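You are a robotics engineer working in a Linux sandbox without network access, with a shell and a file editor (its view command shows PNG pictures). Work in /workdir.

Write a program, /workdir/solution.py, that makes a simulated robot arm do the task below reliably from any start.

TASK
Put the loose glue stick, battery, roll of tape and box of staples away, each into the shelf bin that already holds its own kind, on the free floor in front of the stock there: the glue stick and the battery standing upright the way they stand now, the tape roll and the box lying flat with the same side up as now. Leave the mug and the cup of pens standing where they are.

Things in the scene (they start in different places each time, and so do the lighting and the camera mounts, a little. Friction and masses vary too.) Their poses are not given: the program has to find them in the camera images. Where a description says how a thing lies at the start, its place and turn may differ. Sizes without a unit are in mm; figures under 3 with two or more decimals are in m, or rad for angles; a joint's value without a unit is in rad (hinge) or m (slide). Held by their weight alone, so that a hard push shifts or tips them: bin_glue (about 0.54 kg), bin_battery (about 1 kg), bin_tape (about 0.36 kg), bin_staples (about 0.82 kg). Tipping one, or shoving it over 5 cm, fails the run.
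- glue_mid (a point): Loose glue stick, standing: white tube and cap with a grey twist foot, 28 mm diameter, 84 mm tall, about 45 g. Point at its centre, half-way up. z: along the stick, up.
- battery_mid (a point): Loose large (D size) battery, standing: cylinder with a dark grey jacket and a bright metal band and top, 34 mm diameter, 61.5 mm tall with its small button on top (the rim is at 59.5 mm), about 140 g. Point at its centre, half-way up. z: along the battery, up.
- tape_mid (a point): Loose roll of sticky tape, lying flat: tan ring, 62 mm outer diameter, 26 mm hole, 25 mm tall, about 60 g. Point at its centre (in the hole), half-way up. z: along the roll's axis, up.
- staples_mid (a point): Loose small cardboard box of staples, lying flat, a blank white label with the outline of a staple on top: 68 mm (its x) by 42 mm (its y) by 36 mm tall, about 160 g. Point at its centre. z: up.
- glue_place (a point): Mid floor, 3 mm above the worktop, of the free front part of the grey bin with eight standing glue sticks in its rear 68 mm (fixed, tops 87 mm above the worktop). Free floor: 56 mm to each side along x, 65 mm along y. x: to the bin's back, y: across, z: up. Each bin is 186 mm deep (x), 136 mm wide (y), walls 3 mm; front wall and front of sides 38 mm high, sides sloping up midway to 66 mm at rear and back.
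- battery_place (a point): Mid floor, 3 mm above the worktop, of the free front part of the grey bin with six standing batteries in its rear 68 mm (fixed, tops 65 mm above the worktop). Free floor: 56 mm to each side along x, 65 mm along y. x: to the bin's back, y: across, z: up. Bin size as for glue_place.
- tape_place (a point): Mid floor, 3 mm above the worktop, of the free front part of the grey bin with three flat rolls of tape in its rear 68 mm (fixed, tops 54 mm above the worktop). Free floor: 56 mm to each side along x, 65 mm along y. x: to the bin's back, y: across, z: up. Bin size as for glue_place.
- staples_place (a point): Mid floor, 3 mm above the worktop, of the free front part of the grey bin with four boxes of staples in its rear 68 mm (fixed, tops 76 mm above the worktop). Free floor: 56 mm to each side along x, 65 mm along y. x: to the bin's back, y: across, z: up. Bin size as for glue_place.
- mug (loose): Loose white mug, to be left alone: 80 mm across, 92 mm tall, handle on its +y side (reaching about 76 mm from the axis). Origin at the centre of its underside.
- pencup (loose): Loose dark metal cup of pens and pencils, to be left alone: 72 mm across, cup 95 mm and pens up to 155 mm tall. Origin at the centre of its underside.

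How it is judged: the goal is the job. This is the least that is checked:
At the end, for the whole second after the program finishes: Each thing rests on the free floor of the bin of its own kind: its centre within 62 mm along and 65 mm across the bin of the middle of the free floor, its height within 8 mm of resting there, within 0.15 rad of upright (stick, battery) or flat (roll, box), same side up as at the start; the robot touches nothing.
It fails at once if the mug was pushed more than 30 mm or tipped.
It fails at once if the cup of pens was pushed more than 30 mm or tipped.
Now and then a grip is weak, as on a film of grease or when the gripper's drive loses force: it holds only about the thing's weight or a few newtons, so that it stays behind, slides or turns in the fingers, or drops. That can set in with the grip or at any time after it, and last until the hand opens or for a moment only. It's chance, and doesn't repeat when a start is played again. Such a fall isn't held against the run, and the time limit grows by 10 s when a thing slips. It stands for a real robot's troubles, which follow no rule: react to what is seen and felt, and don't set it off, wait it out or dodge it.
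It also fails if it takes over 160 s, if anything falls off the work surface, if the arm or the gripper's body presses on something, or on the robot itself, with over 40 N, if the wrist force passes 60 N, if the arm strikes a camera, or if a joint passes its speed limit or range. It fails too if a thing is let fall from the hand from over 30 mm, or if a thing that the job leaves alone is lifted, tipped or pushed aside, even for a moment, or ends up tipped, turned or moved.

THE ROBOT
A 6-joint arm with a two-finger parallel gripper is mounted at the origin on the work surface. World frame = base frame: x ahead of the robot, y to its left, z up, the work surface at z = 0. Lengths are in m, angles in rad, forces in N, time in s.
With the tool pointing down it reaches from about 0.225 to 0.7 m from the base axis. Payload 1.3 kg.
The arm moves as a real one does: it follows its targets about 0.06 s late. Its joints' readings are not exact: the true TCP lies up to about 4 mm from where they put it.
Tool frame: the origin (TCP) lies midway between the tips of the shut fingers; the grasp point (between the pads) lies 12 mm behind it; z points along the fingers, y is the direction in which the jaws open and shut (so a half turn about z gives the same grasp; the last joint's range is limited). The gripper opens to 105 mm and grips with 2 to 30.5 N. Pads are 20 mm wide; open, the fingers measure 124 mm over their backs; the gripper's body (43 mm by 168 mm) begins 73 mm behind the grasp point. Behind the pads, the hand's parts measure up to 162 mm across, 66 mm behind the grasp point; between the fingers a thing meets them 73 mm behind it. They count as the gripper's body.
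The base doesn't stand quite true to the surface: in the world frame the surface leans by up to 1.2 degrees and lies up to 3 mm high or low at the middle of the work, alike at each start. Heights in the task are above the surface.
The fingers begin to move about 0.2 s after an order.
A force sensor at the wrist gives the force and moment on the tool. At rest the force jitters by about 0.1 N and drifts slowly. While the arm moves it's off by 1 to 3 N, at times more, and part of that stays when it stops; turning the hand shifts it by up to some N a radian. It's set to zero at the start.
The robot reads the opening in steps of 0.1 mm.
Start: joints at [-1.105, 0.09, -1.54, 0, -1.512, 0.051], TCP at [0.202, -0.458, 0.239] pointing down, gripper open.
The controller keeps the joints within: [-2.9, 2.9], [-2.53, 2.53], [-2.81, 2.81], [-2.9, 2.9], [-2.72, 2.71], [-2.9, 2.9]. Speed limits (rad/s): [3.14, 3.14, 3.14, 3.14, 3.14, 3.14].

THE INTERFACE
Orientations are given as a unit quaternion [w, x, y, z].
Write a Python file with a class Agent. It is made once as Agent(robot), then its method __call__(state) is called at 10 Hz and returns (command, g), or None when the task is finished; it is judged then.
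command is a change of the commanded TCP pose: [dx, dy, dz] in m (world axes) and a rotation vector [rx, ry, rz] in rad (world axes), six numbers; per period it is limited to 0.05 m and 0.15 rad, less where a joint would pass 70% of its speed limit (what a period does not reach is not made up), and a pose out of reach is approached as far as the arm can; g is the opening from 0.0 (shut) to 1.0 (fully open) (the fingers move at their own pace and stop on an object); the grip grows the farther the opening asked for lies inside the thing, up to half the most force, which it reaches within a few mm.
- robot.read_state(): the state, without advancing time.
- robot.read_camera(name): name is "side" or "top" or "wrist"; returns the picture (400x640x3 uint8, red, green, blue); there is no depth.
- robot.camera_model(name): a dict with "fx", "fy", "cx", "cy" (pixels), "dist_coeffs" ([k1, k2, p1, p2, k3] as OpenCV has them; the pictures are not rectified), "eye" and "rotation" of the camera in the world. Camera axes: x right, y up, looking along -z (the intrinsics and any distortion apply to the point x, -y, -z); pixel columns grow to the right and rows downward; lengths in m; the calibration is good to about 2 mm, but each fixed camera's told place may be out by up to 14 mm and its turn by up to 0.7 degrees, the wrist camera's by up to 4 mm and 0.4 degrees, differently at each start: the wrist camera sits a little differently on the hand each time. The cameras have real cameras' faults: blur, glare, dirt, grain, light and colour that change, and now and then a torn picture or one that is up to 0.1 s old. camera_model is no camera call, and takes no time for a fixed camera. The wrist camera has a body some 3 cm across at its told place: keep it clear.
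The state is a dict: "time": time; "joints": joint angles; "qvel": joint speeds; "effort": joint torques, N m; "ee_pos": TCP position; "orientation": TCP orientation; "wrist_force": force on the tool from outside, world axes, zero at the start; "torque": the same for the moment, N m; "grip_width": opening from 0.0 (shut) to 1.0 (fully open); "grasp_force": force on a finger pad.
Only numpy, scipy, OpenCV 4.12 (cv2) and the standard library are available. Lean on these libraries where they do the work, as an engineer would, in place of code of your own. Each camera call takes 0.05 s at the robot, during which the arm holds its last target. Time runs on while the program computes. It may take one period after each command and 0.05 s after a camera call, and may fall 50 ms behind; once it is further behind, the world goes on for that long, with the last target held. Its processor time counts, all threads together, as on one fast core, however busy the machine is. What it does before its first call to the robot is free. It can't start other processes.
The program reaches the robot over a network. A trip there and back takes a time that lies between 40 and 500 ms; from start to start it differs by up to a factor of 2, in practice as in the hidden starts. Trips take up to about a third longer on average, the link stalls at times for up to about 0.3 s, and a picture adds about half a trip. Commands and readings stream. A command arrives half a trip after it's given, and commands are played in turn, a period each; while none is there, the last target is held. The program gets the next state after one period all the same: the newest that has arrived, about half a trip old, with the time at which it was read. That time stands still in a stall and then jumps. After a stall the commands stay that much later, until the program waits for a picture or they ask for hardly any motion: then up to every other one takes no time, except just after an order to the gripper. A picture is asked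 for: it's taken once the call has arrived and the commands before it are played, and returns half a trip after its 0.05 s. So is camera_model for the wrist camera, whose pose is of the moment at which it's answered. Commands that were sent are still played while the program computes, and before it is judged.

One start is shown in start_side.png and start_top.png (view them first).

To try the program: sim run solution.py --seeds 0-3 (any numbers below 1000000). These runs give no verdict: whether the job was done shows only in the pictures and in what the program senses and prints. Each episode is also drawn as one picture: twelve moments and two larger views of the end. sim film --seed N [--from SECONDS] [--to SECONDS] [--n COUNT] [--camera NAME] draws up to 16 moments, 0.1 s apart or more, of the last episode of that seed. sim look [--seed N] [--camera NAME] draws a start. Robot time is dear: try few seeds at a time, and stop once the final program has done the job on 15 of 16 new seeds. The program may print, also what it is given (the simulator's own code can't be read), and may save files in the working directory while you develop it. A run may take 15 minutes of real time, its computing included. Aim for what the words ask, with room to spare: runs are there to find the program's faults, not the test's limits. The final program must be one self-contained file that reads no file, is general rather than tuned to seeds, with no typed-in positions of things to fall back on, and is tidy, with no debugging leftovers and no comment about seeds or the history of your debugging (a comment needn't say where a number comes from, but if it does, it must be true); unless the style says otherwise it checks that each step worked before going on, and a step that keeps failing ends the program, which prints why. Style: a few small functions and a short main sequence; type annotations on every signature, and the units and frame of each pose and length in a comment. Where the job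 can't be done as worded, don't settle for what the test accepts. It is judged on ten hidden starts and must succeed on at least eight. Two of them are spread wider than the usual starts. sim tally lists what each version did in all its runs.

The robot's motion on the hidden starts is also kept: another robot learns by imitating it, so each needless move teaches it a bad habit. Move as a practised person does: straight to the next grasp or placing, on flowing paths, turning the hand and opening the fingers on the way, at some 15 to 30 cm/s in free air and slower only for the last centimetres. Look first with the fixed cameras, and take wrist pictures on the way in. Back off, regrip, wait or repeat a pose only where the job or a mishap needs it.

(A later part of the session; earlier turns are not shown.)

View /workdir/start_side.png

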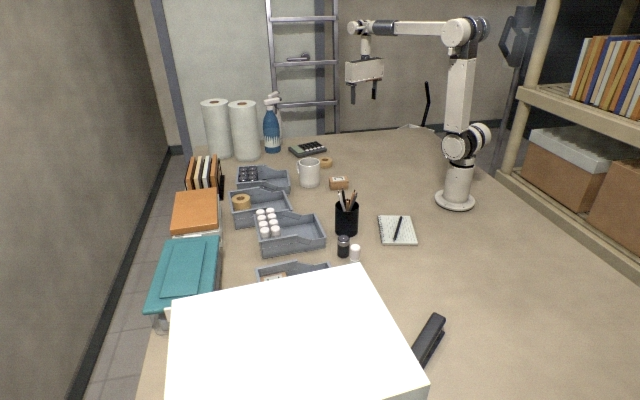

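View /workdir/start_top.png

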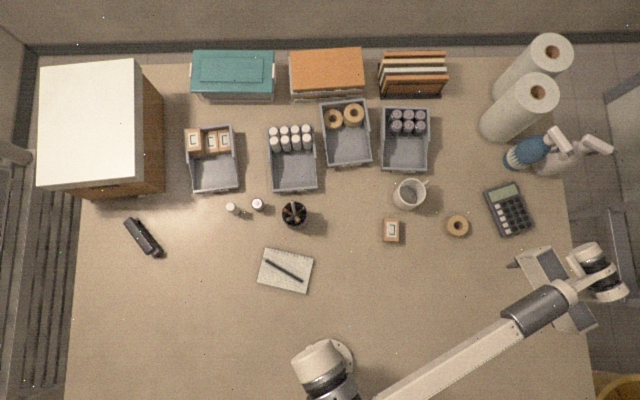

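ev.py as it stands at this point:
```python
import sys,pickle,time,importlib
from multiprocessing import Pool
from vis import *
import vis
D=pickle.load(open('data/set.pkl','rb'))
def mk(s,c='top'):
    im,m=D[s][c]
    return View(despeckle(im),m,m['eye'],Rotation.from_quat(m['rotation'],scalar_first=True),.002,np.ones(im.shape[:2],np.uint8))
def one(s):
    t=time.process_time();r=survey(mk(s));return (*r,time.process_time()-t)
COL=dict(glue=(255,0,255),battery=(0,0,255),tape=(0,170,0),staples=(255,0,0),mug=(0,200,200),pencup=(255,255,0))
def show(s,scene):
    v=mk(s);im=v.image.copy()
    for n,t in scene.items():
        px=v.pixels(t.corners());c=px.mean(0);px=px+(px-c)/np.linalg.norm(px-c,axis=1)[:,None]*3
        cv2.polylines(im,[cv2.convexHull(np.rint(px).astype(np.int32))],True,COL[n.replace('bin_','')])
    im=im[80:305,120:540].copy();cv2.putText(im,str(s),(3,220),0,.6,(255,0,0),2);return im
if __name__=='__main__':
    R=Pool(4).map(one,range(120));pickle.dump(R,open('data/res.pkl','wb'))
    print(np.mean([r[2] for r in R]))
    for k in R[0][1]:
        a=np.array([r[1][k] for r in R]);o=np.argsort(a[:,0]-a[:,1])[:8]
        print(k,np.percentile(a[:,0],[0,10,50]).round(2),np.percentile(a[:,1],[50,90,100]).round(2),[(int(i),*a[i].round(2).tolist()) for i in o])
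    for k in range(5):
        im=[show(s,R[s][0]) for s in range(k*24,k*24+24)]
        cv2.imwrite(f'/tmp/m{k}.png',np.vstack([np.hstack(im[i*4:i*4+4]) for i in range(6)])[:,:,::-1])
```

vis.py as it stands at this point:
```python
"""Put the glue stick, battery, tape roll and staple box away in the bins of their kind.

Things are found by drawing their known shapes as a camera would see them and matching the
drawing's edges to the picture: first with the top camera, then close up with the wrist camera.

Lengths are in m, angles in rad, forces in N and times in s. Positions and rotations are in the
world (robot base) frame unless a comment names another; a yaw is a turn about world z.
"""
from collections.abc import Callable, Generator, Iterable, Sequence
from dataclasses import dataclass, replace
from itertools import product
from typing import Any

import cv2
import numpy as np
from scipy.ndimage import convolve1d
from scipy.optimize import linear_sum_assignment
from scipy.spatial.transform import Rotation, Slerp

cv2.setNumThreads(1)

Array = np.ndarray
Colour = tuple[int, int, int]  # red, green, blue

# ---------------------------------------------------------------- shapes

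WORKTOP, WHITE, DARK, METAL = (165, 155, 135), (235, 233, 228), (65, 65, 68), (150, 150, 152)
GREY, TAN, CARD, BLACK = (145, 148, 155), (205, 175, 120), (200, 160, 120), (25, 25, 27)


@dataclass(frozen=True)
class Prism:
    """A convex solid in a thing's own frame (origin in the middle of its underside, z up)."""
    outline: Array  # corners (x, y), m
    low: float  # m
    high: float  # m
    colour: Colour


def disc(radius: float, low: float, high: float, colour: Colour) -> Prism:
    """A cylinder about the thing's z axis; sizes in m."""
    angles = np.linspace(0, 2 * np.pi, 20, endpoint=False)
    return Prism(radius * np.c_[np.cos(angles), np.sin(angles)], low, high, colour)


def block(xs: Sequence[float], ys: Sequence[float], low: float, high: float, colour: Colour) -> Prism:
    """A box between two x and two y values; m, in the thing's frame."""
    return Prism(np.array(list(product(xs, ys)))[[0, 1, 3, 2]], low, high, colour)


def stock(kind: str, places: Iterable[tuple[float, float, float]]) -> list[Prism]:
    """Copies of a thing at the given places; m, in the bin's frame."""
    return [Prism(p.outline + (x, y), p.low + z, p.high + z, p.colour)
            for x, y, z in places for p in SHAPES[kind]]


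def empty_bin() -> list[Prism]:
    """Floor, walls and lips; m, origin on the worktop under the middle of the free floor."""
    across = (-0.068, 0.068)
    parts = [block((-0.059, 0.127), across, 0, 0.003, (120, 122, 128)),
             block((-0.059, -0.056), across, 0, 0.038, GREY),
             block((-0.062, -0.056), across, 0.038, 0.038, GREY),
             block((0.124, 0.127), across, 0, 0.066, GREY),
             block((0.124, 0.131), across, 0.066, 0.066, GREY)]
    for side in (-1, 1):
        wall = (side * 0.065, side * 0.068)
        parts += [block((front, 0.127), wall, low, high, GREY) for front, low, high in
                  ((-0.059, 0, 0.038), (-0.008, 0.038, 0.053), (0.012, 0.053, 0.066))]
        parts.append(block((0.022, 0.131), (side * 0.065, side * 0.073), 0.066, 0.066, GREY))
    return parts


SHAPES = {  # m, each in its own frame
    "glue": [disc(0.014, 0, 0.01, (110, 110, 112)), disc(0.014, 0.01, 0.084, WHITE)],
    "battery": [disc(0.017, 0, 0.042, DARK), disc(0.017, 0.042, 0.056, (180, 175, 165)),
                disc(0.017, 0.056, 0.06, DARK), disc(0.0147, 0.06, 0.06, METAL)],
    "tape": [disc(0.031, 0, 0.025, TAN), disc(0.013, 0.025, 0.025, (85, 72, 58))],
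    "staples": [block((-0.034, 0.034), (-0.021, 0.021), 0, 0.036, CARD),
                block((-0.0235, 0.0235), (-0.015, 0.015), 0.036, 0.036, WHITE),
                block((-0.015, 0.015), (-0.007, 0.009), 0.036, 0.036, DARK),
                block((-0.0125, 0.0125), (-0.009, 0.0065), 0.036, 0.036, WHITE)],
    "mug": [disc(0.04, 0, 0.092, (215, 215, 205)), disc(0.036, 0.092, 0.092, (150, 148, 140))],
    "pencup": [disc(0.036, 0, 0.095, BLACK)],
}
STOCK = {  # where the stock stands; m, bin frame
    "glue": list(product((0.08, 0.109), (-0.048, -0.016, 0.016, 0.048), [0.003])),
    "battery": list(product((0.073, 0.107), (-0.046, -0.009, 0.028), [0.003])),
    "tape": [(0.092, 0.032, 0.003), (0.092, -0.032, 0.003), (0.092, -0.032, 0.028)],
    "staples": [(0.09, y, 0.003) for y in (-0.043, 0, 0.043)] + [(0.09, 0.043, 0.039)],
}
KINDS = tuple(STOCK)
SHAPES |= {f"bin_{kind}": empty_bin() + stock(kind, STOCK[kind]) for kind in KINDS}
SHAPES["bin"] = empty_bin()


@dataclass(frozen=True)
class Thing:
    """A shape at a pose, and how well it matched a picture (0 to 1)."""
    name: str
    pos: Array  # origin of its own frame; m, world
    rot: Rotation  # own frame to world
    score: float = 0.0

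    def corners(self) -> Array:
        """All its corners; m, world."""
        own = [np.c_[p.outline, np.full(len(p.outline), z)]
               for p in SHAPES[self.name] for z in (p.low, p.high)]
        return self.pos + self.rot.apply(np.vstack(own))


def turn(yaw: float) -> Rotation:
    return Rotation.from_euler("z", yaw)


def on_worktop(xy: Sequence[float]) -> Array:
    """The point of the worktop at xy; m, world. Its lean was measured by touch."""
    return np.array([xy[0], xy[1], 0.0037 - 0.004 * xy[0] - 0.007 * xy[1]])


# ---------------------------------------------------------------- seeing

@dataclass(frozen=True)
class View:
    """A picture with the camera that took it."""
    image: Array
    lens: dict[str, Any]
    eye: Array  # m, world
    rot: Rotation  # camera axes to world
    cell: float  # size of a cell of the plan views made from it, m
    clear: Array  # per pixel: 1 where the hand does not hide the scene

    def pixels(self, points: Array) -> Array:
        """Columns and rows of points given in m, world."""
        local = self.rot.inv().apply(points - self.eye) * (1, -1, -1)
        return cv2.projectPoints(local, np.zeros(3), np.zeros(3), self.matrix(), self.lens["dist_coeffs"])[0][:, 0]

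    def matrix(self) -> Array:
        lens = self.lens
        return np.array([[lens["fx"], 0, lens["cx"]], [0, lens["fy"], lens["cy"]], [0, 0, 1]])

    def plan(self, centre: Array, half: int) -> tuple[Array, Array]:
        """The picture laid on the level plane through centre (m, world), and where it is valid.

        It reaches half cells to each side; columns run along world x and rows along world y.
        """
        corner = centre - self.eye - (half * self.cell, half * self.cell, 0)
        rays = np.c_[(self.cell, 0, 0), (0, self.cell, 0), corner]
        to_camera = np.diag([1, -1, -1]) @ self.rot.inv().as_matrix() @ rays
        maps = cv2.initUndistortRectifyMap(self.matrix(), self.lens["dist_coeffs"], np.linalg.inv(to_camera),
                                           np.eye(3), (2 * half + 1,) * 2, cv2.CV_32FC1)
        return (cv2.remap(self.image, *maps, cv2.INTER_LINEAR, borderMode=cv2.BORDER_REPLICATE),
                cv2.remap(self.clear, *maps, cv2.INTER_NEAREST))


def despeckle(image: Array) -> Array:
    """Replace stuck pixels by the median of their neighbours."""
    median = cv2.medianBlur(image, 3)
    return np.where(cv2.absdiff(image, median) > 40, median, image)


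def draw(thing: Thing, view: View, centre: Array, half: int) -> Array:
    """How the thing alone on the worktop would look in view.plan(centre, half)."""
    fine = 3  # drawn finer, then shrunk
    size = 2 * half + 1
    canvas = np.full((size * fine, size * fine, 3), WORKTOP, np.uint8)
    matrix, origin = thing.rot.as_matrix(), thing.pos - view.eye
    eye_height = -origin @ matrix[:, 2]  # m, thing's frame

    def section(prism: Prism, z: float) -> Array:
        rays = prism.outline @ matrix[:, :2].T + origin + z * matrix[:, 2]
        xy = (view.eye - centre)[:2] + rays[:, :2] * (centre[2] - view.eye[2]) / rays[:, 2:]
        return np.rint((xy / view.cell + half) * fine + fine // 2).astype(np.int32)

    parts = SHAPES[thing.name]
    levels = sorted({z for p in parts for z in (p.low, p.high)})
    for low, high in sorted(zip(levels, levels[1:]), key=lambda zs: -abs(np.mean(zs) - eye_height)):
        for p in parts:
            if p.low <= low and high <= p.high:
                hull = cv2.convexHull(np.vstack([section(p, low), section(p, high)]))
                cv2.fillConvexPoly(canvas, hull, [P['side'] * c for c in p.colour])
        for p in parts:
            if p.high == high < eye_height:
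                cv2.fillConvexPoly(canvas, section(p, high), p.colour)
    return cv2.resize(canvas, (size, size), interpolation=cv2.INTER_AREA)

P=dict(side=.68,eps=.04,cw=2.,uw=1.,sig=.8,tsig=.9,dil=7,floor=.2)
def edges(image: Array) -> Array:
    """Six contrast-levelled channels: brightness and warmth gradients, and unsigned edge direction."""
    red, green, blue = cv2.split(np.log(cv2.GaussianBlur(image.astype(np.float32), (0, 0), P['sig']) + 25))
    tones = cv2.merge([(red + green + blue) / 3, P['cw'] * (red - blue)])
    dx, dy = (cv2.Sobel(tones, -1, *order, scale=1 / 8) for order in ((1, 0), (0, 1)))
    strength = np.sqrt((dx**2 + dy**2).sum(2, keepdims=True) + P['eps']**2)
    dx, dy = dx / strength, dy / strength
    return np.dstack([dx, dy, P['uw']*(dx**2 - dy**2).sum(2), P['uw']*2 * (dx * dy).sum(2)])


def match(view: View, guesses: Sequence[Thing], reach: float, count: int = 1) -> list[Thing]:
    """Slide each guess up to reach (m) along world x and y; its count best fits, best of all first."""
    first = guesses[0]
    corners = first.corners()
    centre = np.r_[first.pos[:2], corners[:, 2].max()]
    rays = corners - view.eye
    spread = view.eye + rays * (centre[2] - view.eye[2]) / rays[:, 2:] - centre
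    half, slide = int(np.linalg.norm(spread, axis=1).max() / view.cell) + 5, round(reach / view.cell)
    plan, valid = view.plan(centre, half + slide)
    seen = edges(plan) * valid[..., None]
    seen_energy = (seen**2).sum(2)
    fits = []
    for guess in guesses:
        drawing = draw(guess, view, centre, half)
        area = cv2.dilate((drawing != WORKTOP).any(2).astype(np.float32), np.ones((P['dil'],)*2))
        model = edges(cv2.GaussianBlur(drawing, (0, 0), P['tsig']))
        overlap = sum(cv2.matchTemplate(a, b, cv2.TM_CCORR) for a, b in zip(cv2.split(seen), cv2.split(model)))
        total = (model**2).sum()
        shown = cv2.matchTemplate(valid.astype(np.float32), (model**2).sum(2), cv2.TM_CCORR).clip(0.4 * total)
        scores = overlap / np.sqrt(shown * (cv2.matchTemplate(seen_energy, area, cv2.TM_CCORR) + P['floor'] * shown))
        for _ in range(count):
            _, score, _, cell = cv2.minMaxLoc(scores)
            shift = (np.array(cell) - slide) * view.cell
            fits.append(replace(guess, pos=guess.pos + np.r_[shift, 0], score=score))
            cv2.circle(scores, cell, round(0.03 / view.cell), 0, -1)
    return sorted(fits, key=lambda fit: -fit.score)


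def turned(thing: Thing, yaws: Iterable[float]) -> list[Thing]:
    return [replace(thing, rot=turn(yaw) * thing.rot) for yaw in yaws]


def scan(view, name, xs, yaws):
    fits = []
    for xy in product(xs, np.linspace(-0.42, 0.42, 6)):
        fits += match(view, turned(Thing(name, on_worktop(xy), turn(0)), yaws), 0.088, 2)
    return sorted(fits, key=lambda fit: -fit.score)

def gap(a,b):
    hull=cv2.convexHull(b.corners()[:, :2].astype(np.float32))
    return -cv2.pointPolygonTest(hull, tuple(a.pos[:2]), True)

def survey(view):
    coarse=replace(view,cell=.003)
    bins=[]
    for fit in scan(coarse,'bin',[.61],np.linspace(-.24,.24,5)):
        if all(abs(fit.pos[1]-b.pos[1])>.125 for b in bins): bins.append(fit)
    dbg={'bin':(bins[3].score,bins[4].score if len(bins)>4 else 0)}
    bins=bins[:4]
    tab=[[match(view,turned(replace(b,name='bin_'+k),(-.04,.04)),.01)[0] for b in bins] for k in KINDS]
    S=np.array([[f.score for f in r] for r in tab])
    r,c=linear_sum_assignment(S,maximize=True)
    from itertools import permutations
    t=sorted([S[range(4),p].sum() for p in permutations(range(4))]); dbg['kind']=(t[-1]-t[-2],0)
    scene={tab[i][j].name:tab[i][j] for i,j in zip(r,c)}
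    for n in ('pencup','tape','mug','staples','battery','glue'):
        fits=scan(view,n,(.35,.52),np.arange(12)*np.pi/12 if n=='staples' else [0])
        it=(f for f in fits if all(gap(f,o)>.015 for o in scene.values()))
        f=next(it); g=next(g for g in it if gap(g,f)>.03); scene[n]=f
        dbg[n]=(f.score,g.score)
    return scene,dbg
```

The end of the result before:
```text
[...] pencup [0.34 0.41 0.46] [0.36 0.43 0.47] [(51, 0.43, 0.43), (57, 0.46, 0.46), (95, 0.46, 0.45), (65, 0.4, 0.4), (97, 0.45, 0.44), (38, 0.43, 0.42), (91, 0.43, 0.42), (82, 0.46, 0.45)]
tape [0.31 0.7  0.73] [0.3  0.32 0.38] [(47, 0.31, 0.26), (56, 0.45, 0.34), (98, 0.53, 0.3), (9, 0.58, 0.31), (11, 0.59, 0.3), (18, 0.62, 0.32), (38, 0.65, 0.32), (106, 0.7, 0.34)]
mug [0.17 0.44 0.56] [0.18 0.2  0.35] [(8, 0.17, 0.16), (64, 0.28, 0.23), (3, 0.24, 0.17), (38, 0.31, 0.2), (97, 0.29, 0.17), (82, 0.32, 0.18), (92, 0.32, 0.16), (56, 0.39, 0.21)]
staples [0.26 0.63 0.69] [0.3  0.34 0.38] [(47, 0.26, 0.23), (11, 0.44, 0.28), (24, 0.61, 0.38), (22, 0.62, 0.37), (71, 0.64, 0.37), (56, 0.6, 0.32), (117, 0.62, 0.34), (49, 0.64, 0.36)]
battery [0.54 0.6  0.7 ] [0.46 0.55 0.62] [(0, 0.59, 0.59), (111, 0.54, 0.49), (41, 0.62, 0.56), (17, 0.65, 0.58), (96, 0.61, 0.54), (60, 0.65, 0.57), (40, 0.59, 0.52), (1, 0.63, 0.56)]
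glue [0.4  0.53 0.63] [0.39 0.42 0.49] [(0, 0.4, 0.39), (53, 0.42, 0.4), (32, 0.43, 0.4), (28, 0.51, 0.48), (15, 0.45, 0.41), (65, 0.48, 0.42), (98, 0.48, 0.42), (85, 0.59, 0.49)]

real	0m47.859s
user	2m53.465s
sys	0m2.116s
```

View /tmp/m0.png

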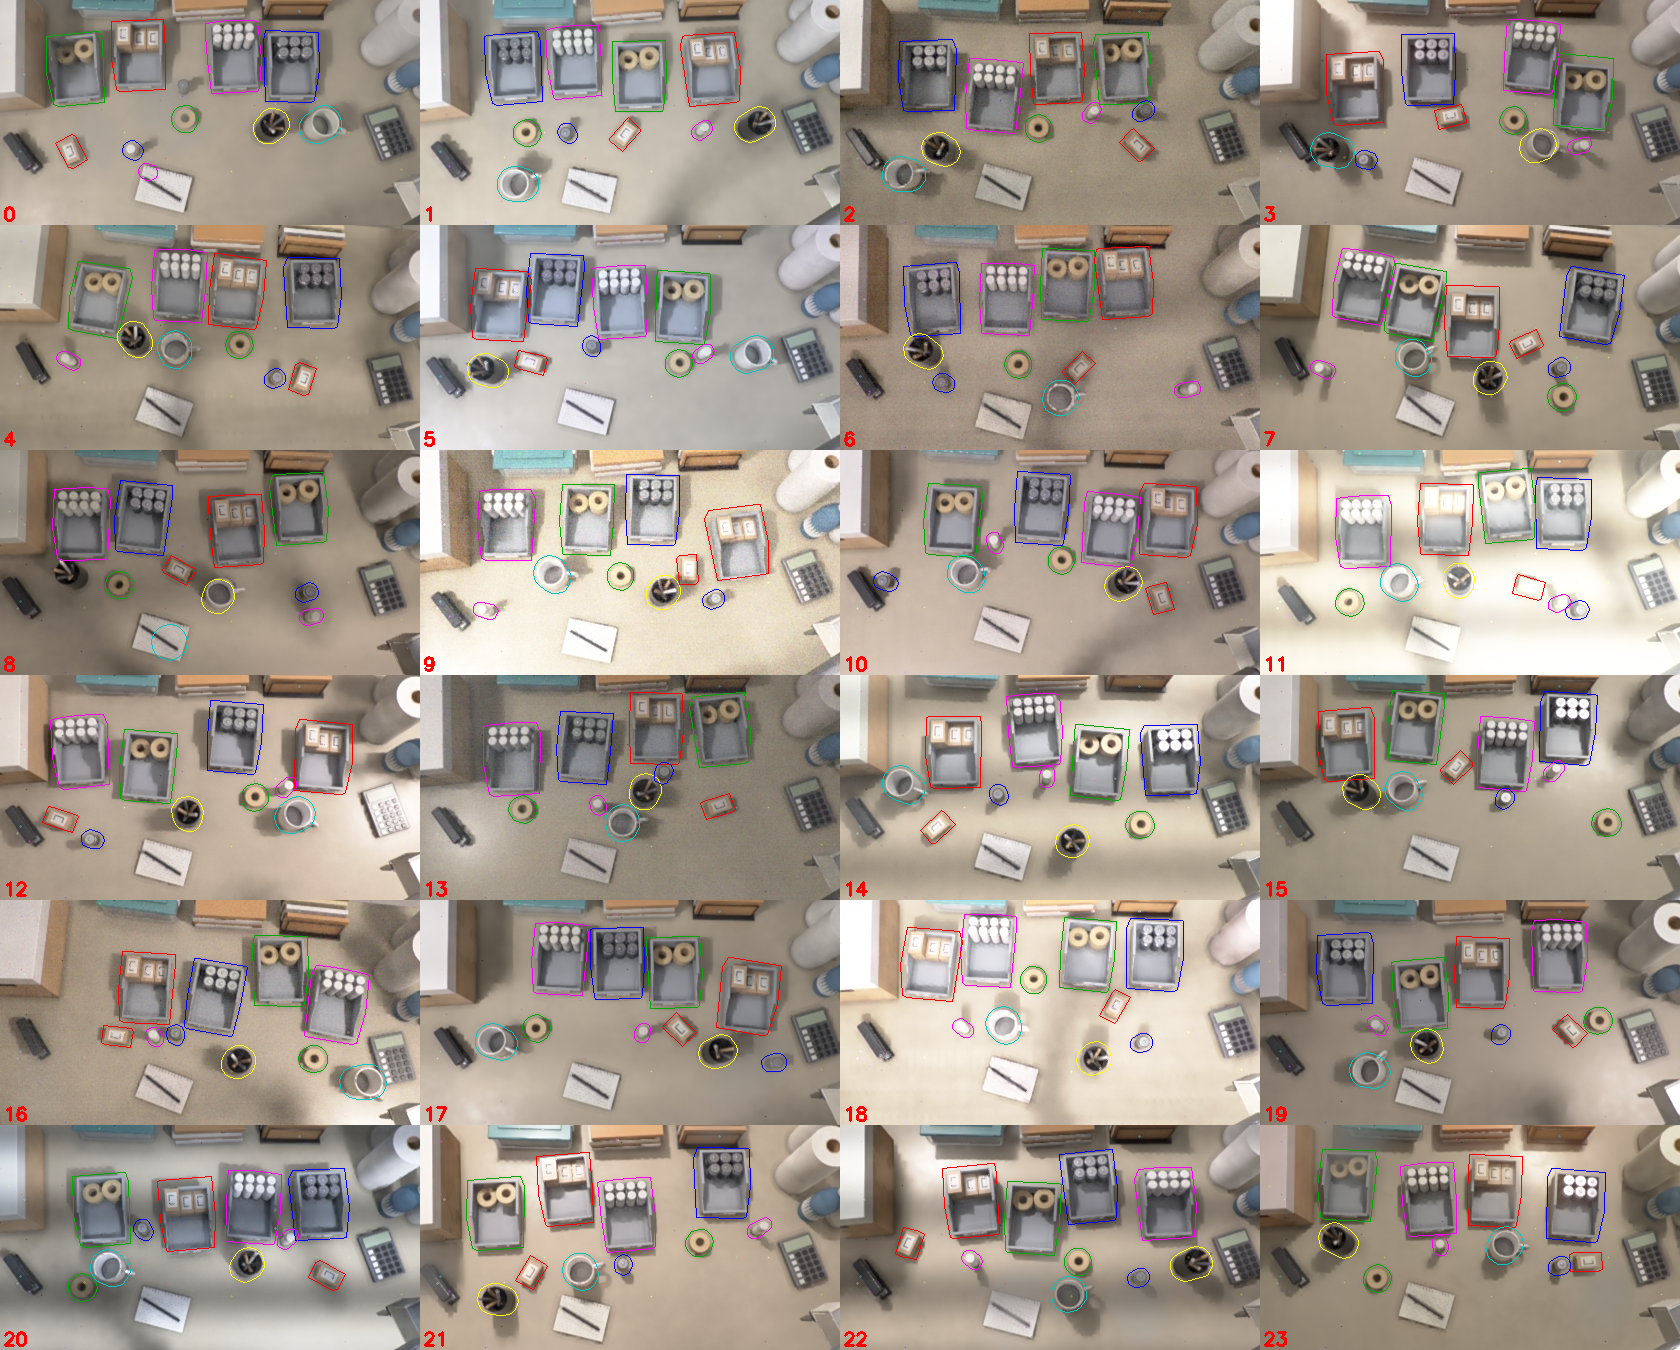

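```bash
cd /workdir; python3 - <<'E'
s=open('vis.py').read()
i=s.index("    for n in ('pencup','tape'")
s=s[:i]+'''    names=KINDS+('mug','pencup')
    fits=[f for n in names for f in scan(view,n,(.35,.52),np.arange(12)*np.pi/12 if n=='staples' else [0])]
    fits.sort(key=lambda f:-f.score)
    hulls=[cv2.convexHull(b.corners()[:, :2].astype(np.float32)) for b in scene.values()]
    sites=[]
    for f in fits:
        if any(cv2.pointPolygonTest(h,tuple(f.pos[:2]),True)>-.01 for h in hulls): continue
        for st in sites:
            if np.linalg.norm(next(iter(st.values())).pos-f.pos)<.04: st.setdefault(f.name,f);break
        else: sites.append({f.name:f})
    S=np.array([[st[n].score if n in st else 0 for st in sites] for n in names])
    r,c=linear_sum_assignment(S,maximize=True)
    for i,j in zip(r,c):
        scene[names[i]]=sites[j][names[i]]
        T=S.copy();T[i,j]=-1;a,b=linear_sum_assignment(T,maximize=True)
        dbg[names[i]]=(S[i,j],S[i,j]-(S[r,c].sum()-T[a,b].sum()))
    return scene,dbg
'''
open('vis.py','w').write(s)
E
export OPENBLAS_NUM_THREADS=1; python3 ev.py; cp data/res.pkl data/gt.pkl
```

View /tmp/m1.png

View /tmp/m2.png

View /tmp/m3.png

View /tmp/m4.png

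```text
1.4177538869833337
bin [0.21 0.3  0.38] [0.15 0.21 0.28] [(48, 0.25, 0.2), (27, 0.21, 0.15), (72, 0.32, 0.25), (10, 0.36, 0.28), (116, 0.29, 0.19), (41, 0.27, 0.16), (2, 0.26, 0.14), (87, 0.34, 0.21)]
kind [0.18 0.31 0.42] [0. 0. 0.] [(75, 0.18, 0.0), (3, 0.2, 0.0), (27, 0.23, 0.0), (51, 0.23, 0.0), (41, 0.24, 0.0), (87, 0.27, 0.0), (20, 0.28, 0.0), (35, 0.29, 0.0)]
glue [0.42 0.53 0.64] [0.4  0.44 0.63] [(71, 0.64, 0.63), (53, 0.42, 0.4), (32, 0.43, 0.4), (28, 0.51, 0.48), (87, 0.52, 0.48), (15, 0.45, 0.41), (65, 0.48, 0.42), (98, 0.48, 0.42)]
battery [0.54 0.6  0.7 ] [0.39 0.51 0.69] [(71, 0.54, 0.53), (87, 0.61, 0.57), (98, 0.75, 0.69), (15, 0.59, 0.51), (29, 0.63, 0.55), (34, 0.69, 0.56), (19, 0.64, 0.51), (60, 0.65, 0.51)]
tape [0.45 0.7  0.74] [0.28 0.32 0.38] [(56, 0.45, 0.34), (98, 0.53, 0.27), (9, 0.58, 0.31), (11, 0.59, 0.3), (18, 0.62, 0.32), (106, 0.7, 0.34), (71, 0.74, 0.38), (16, 0.67, 0.31)]
staples [0.44 0.63 0.69] [0.3  0.35 0.38] [(11, 0.44, 0.28), (24, 0.61, 0.38), (22, 0.62, 0.37), (71, 0.64, 0.37), (56, 0.6, 0.32), (117, 0.62, 0.34), (49, 0.64, 0.36), (84, 0.66, 0.36)]
mug [0.39 0.48 0.57] [0.21 0.3  0.37] [(62, 0.41, 0.31), (38, 0.48, 0.32), (56, 0.39, 0.21), (51, 0.55, 0.36), (82, 0.53, 0.33), (23, 0.51, 0.29), (4, 0.47, 0.25), (26, 0.46, 0.23)]
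pencup [0.27 0.41 0.46] [0.28 0.4  0.46] [(57, 0.46, 0.46), (95, 0.46, 0.45), (29, 0.45, 0.44), (38, 0.42, 0.41), (36, 0.45, 0.43), (69, 0.42, 0.39), (34, 0.46, 0.43), (47, 0.27, 0.24)]
```

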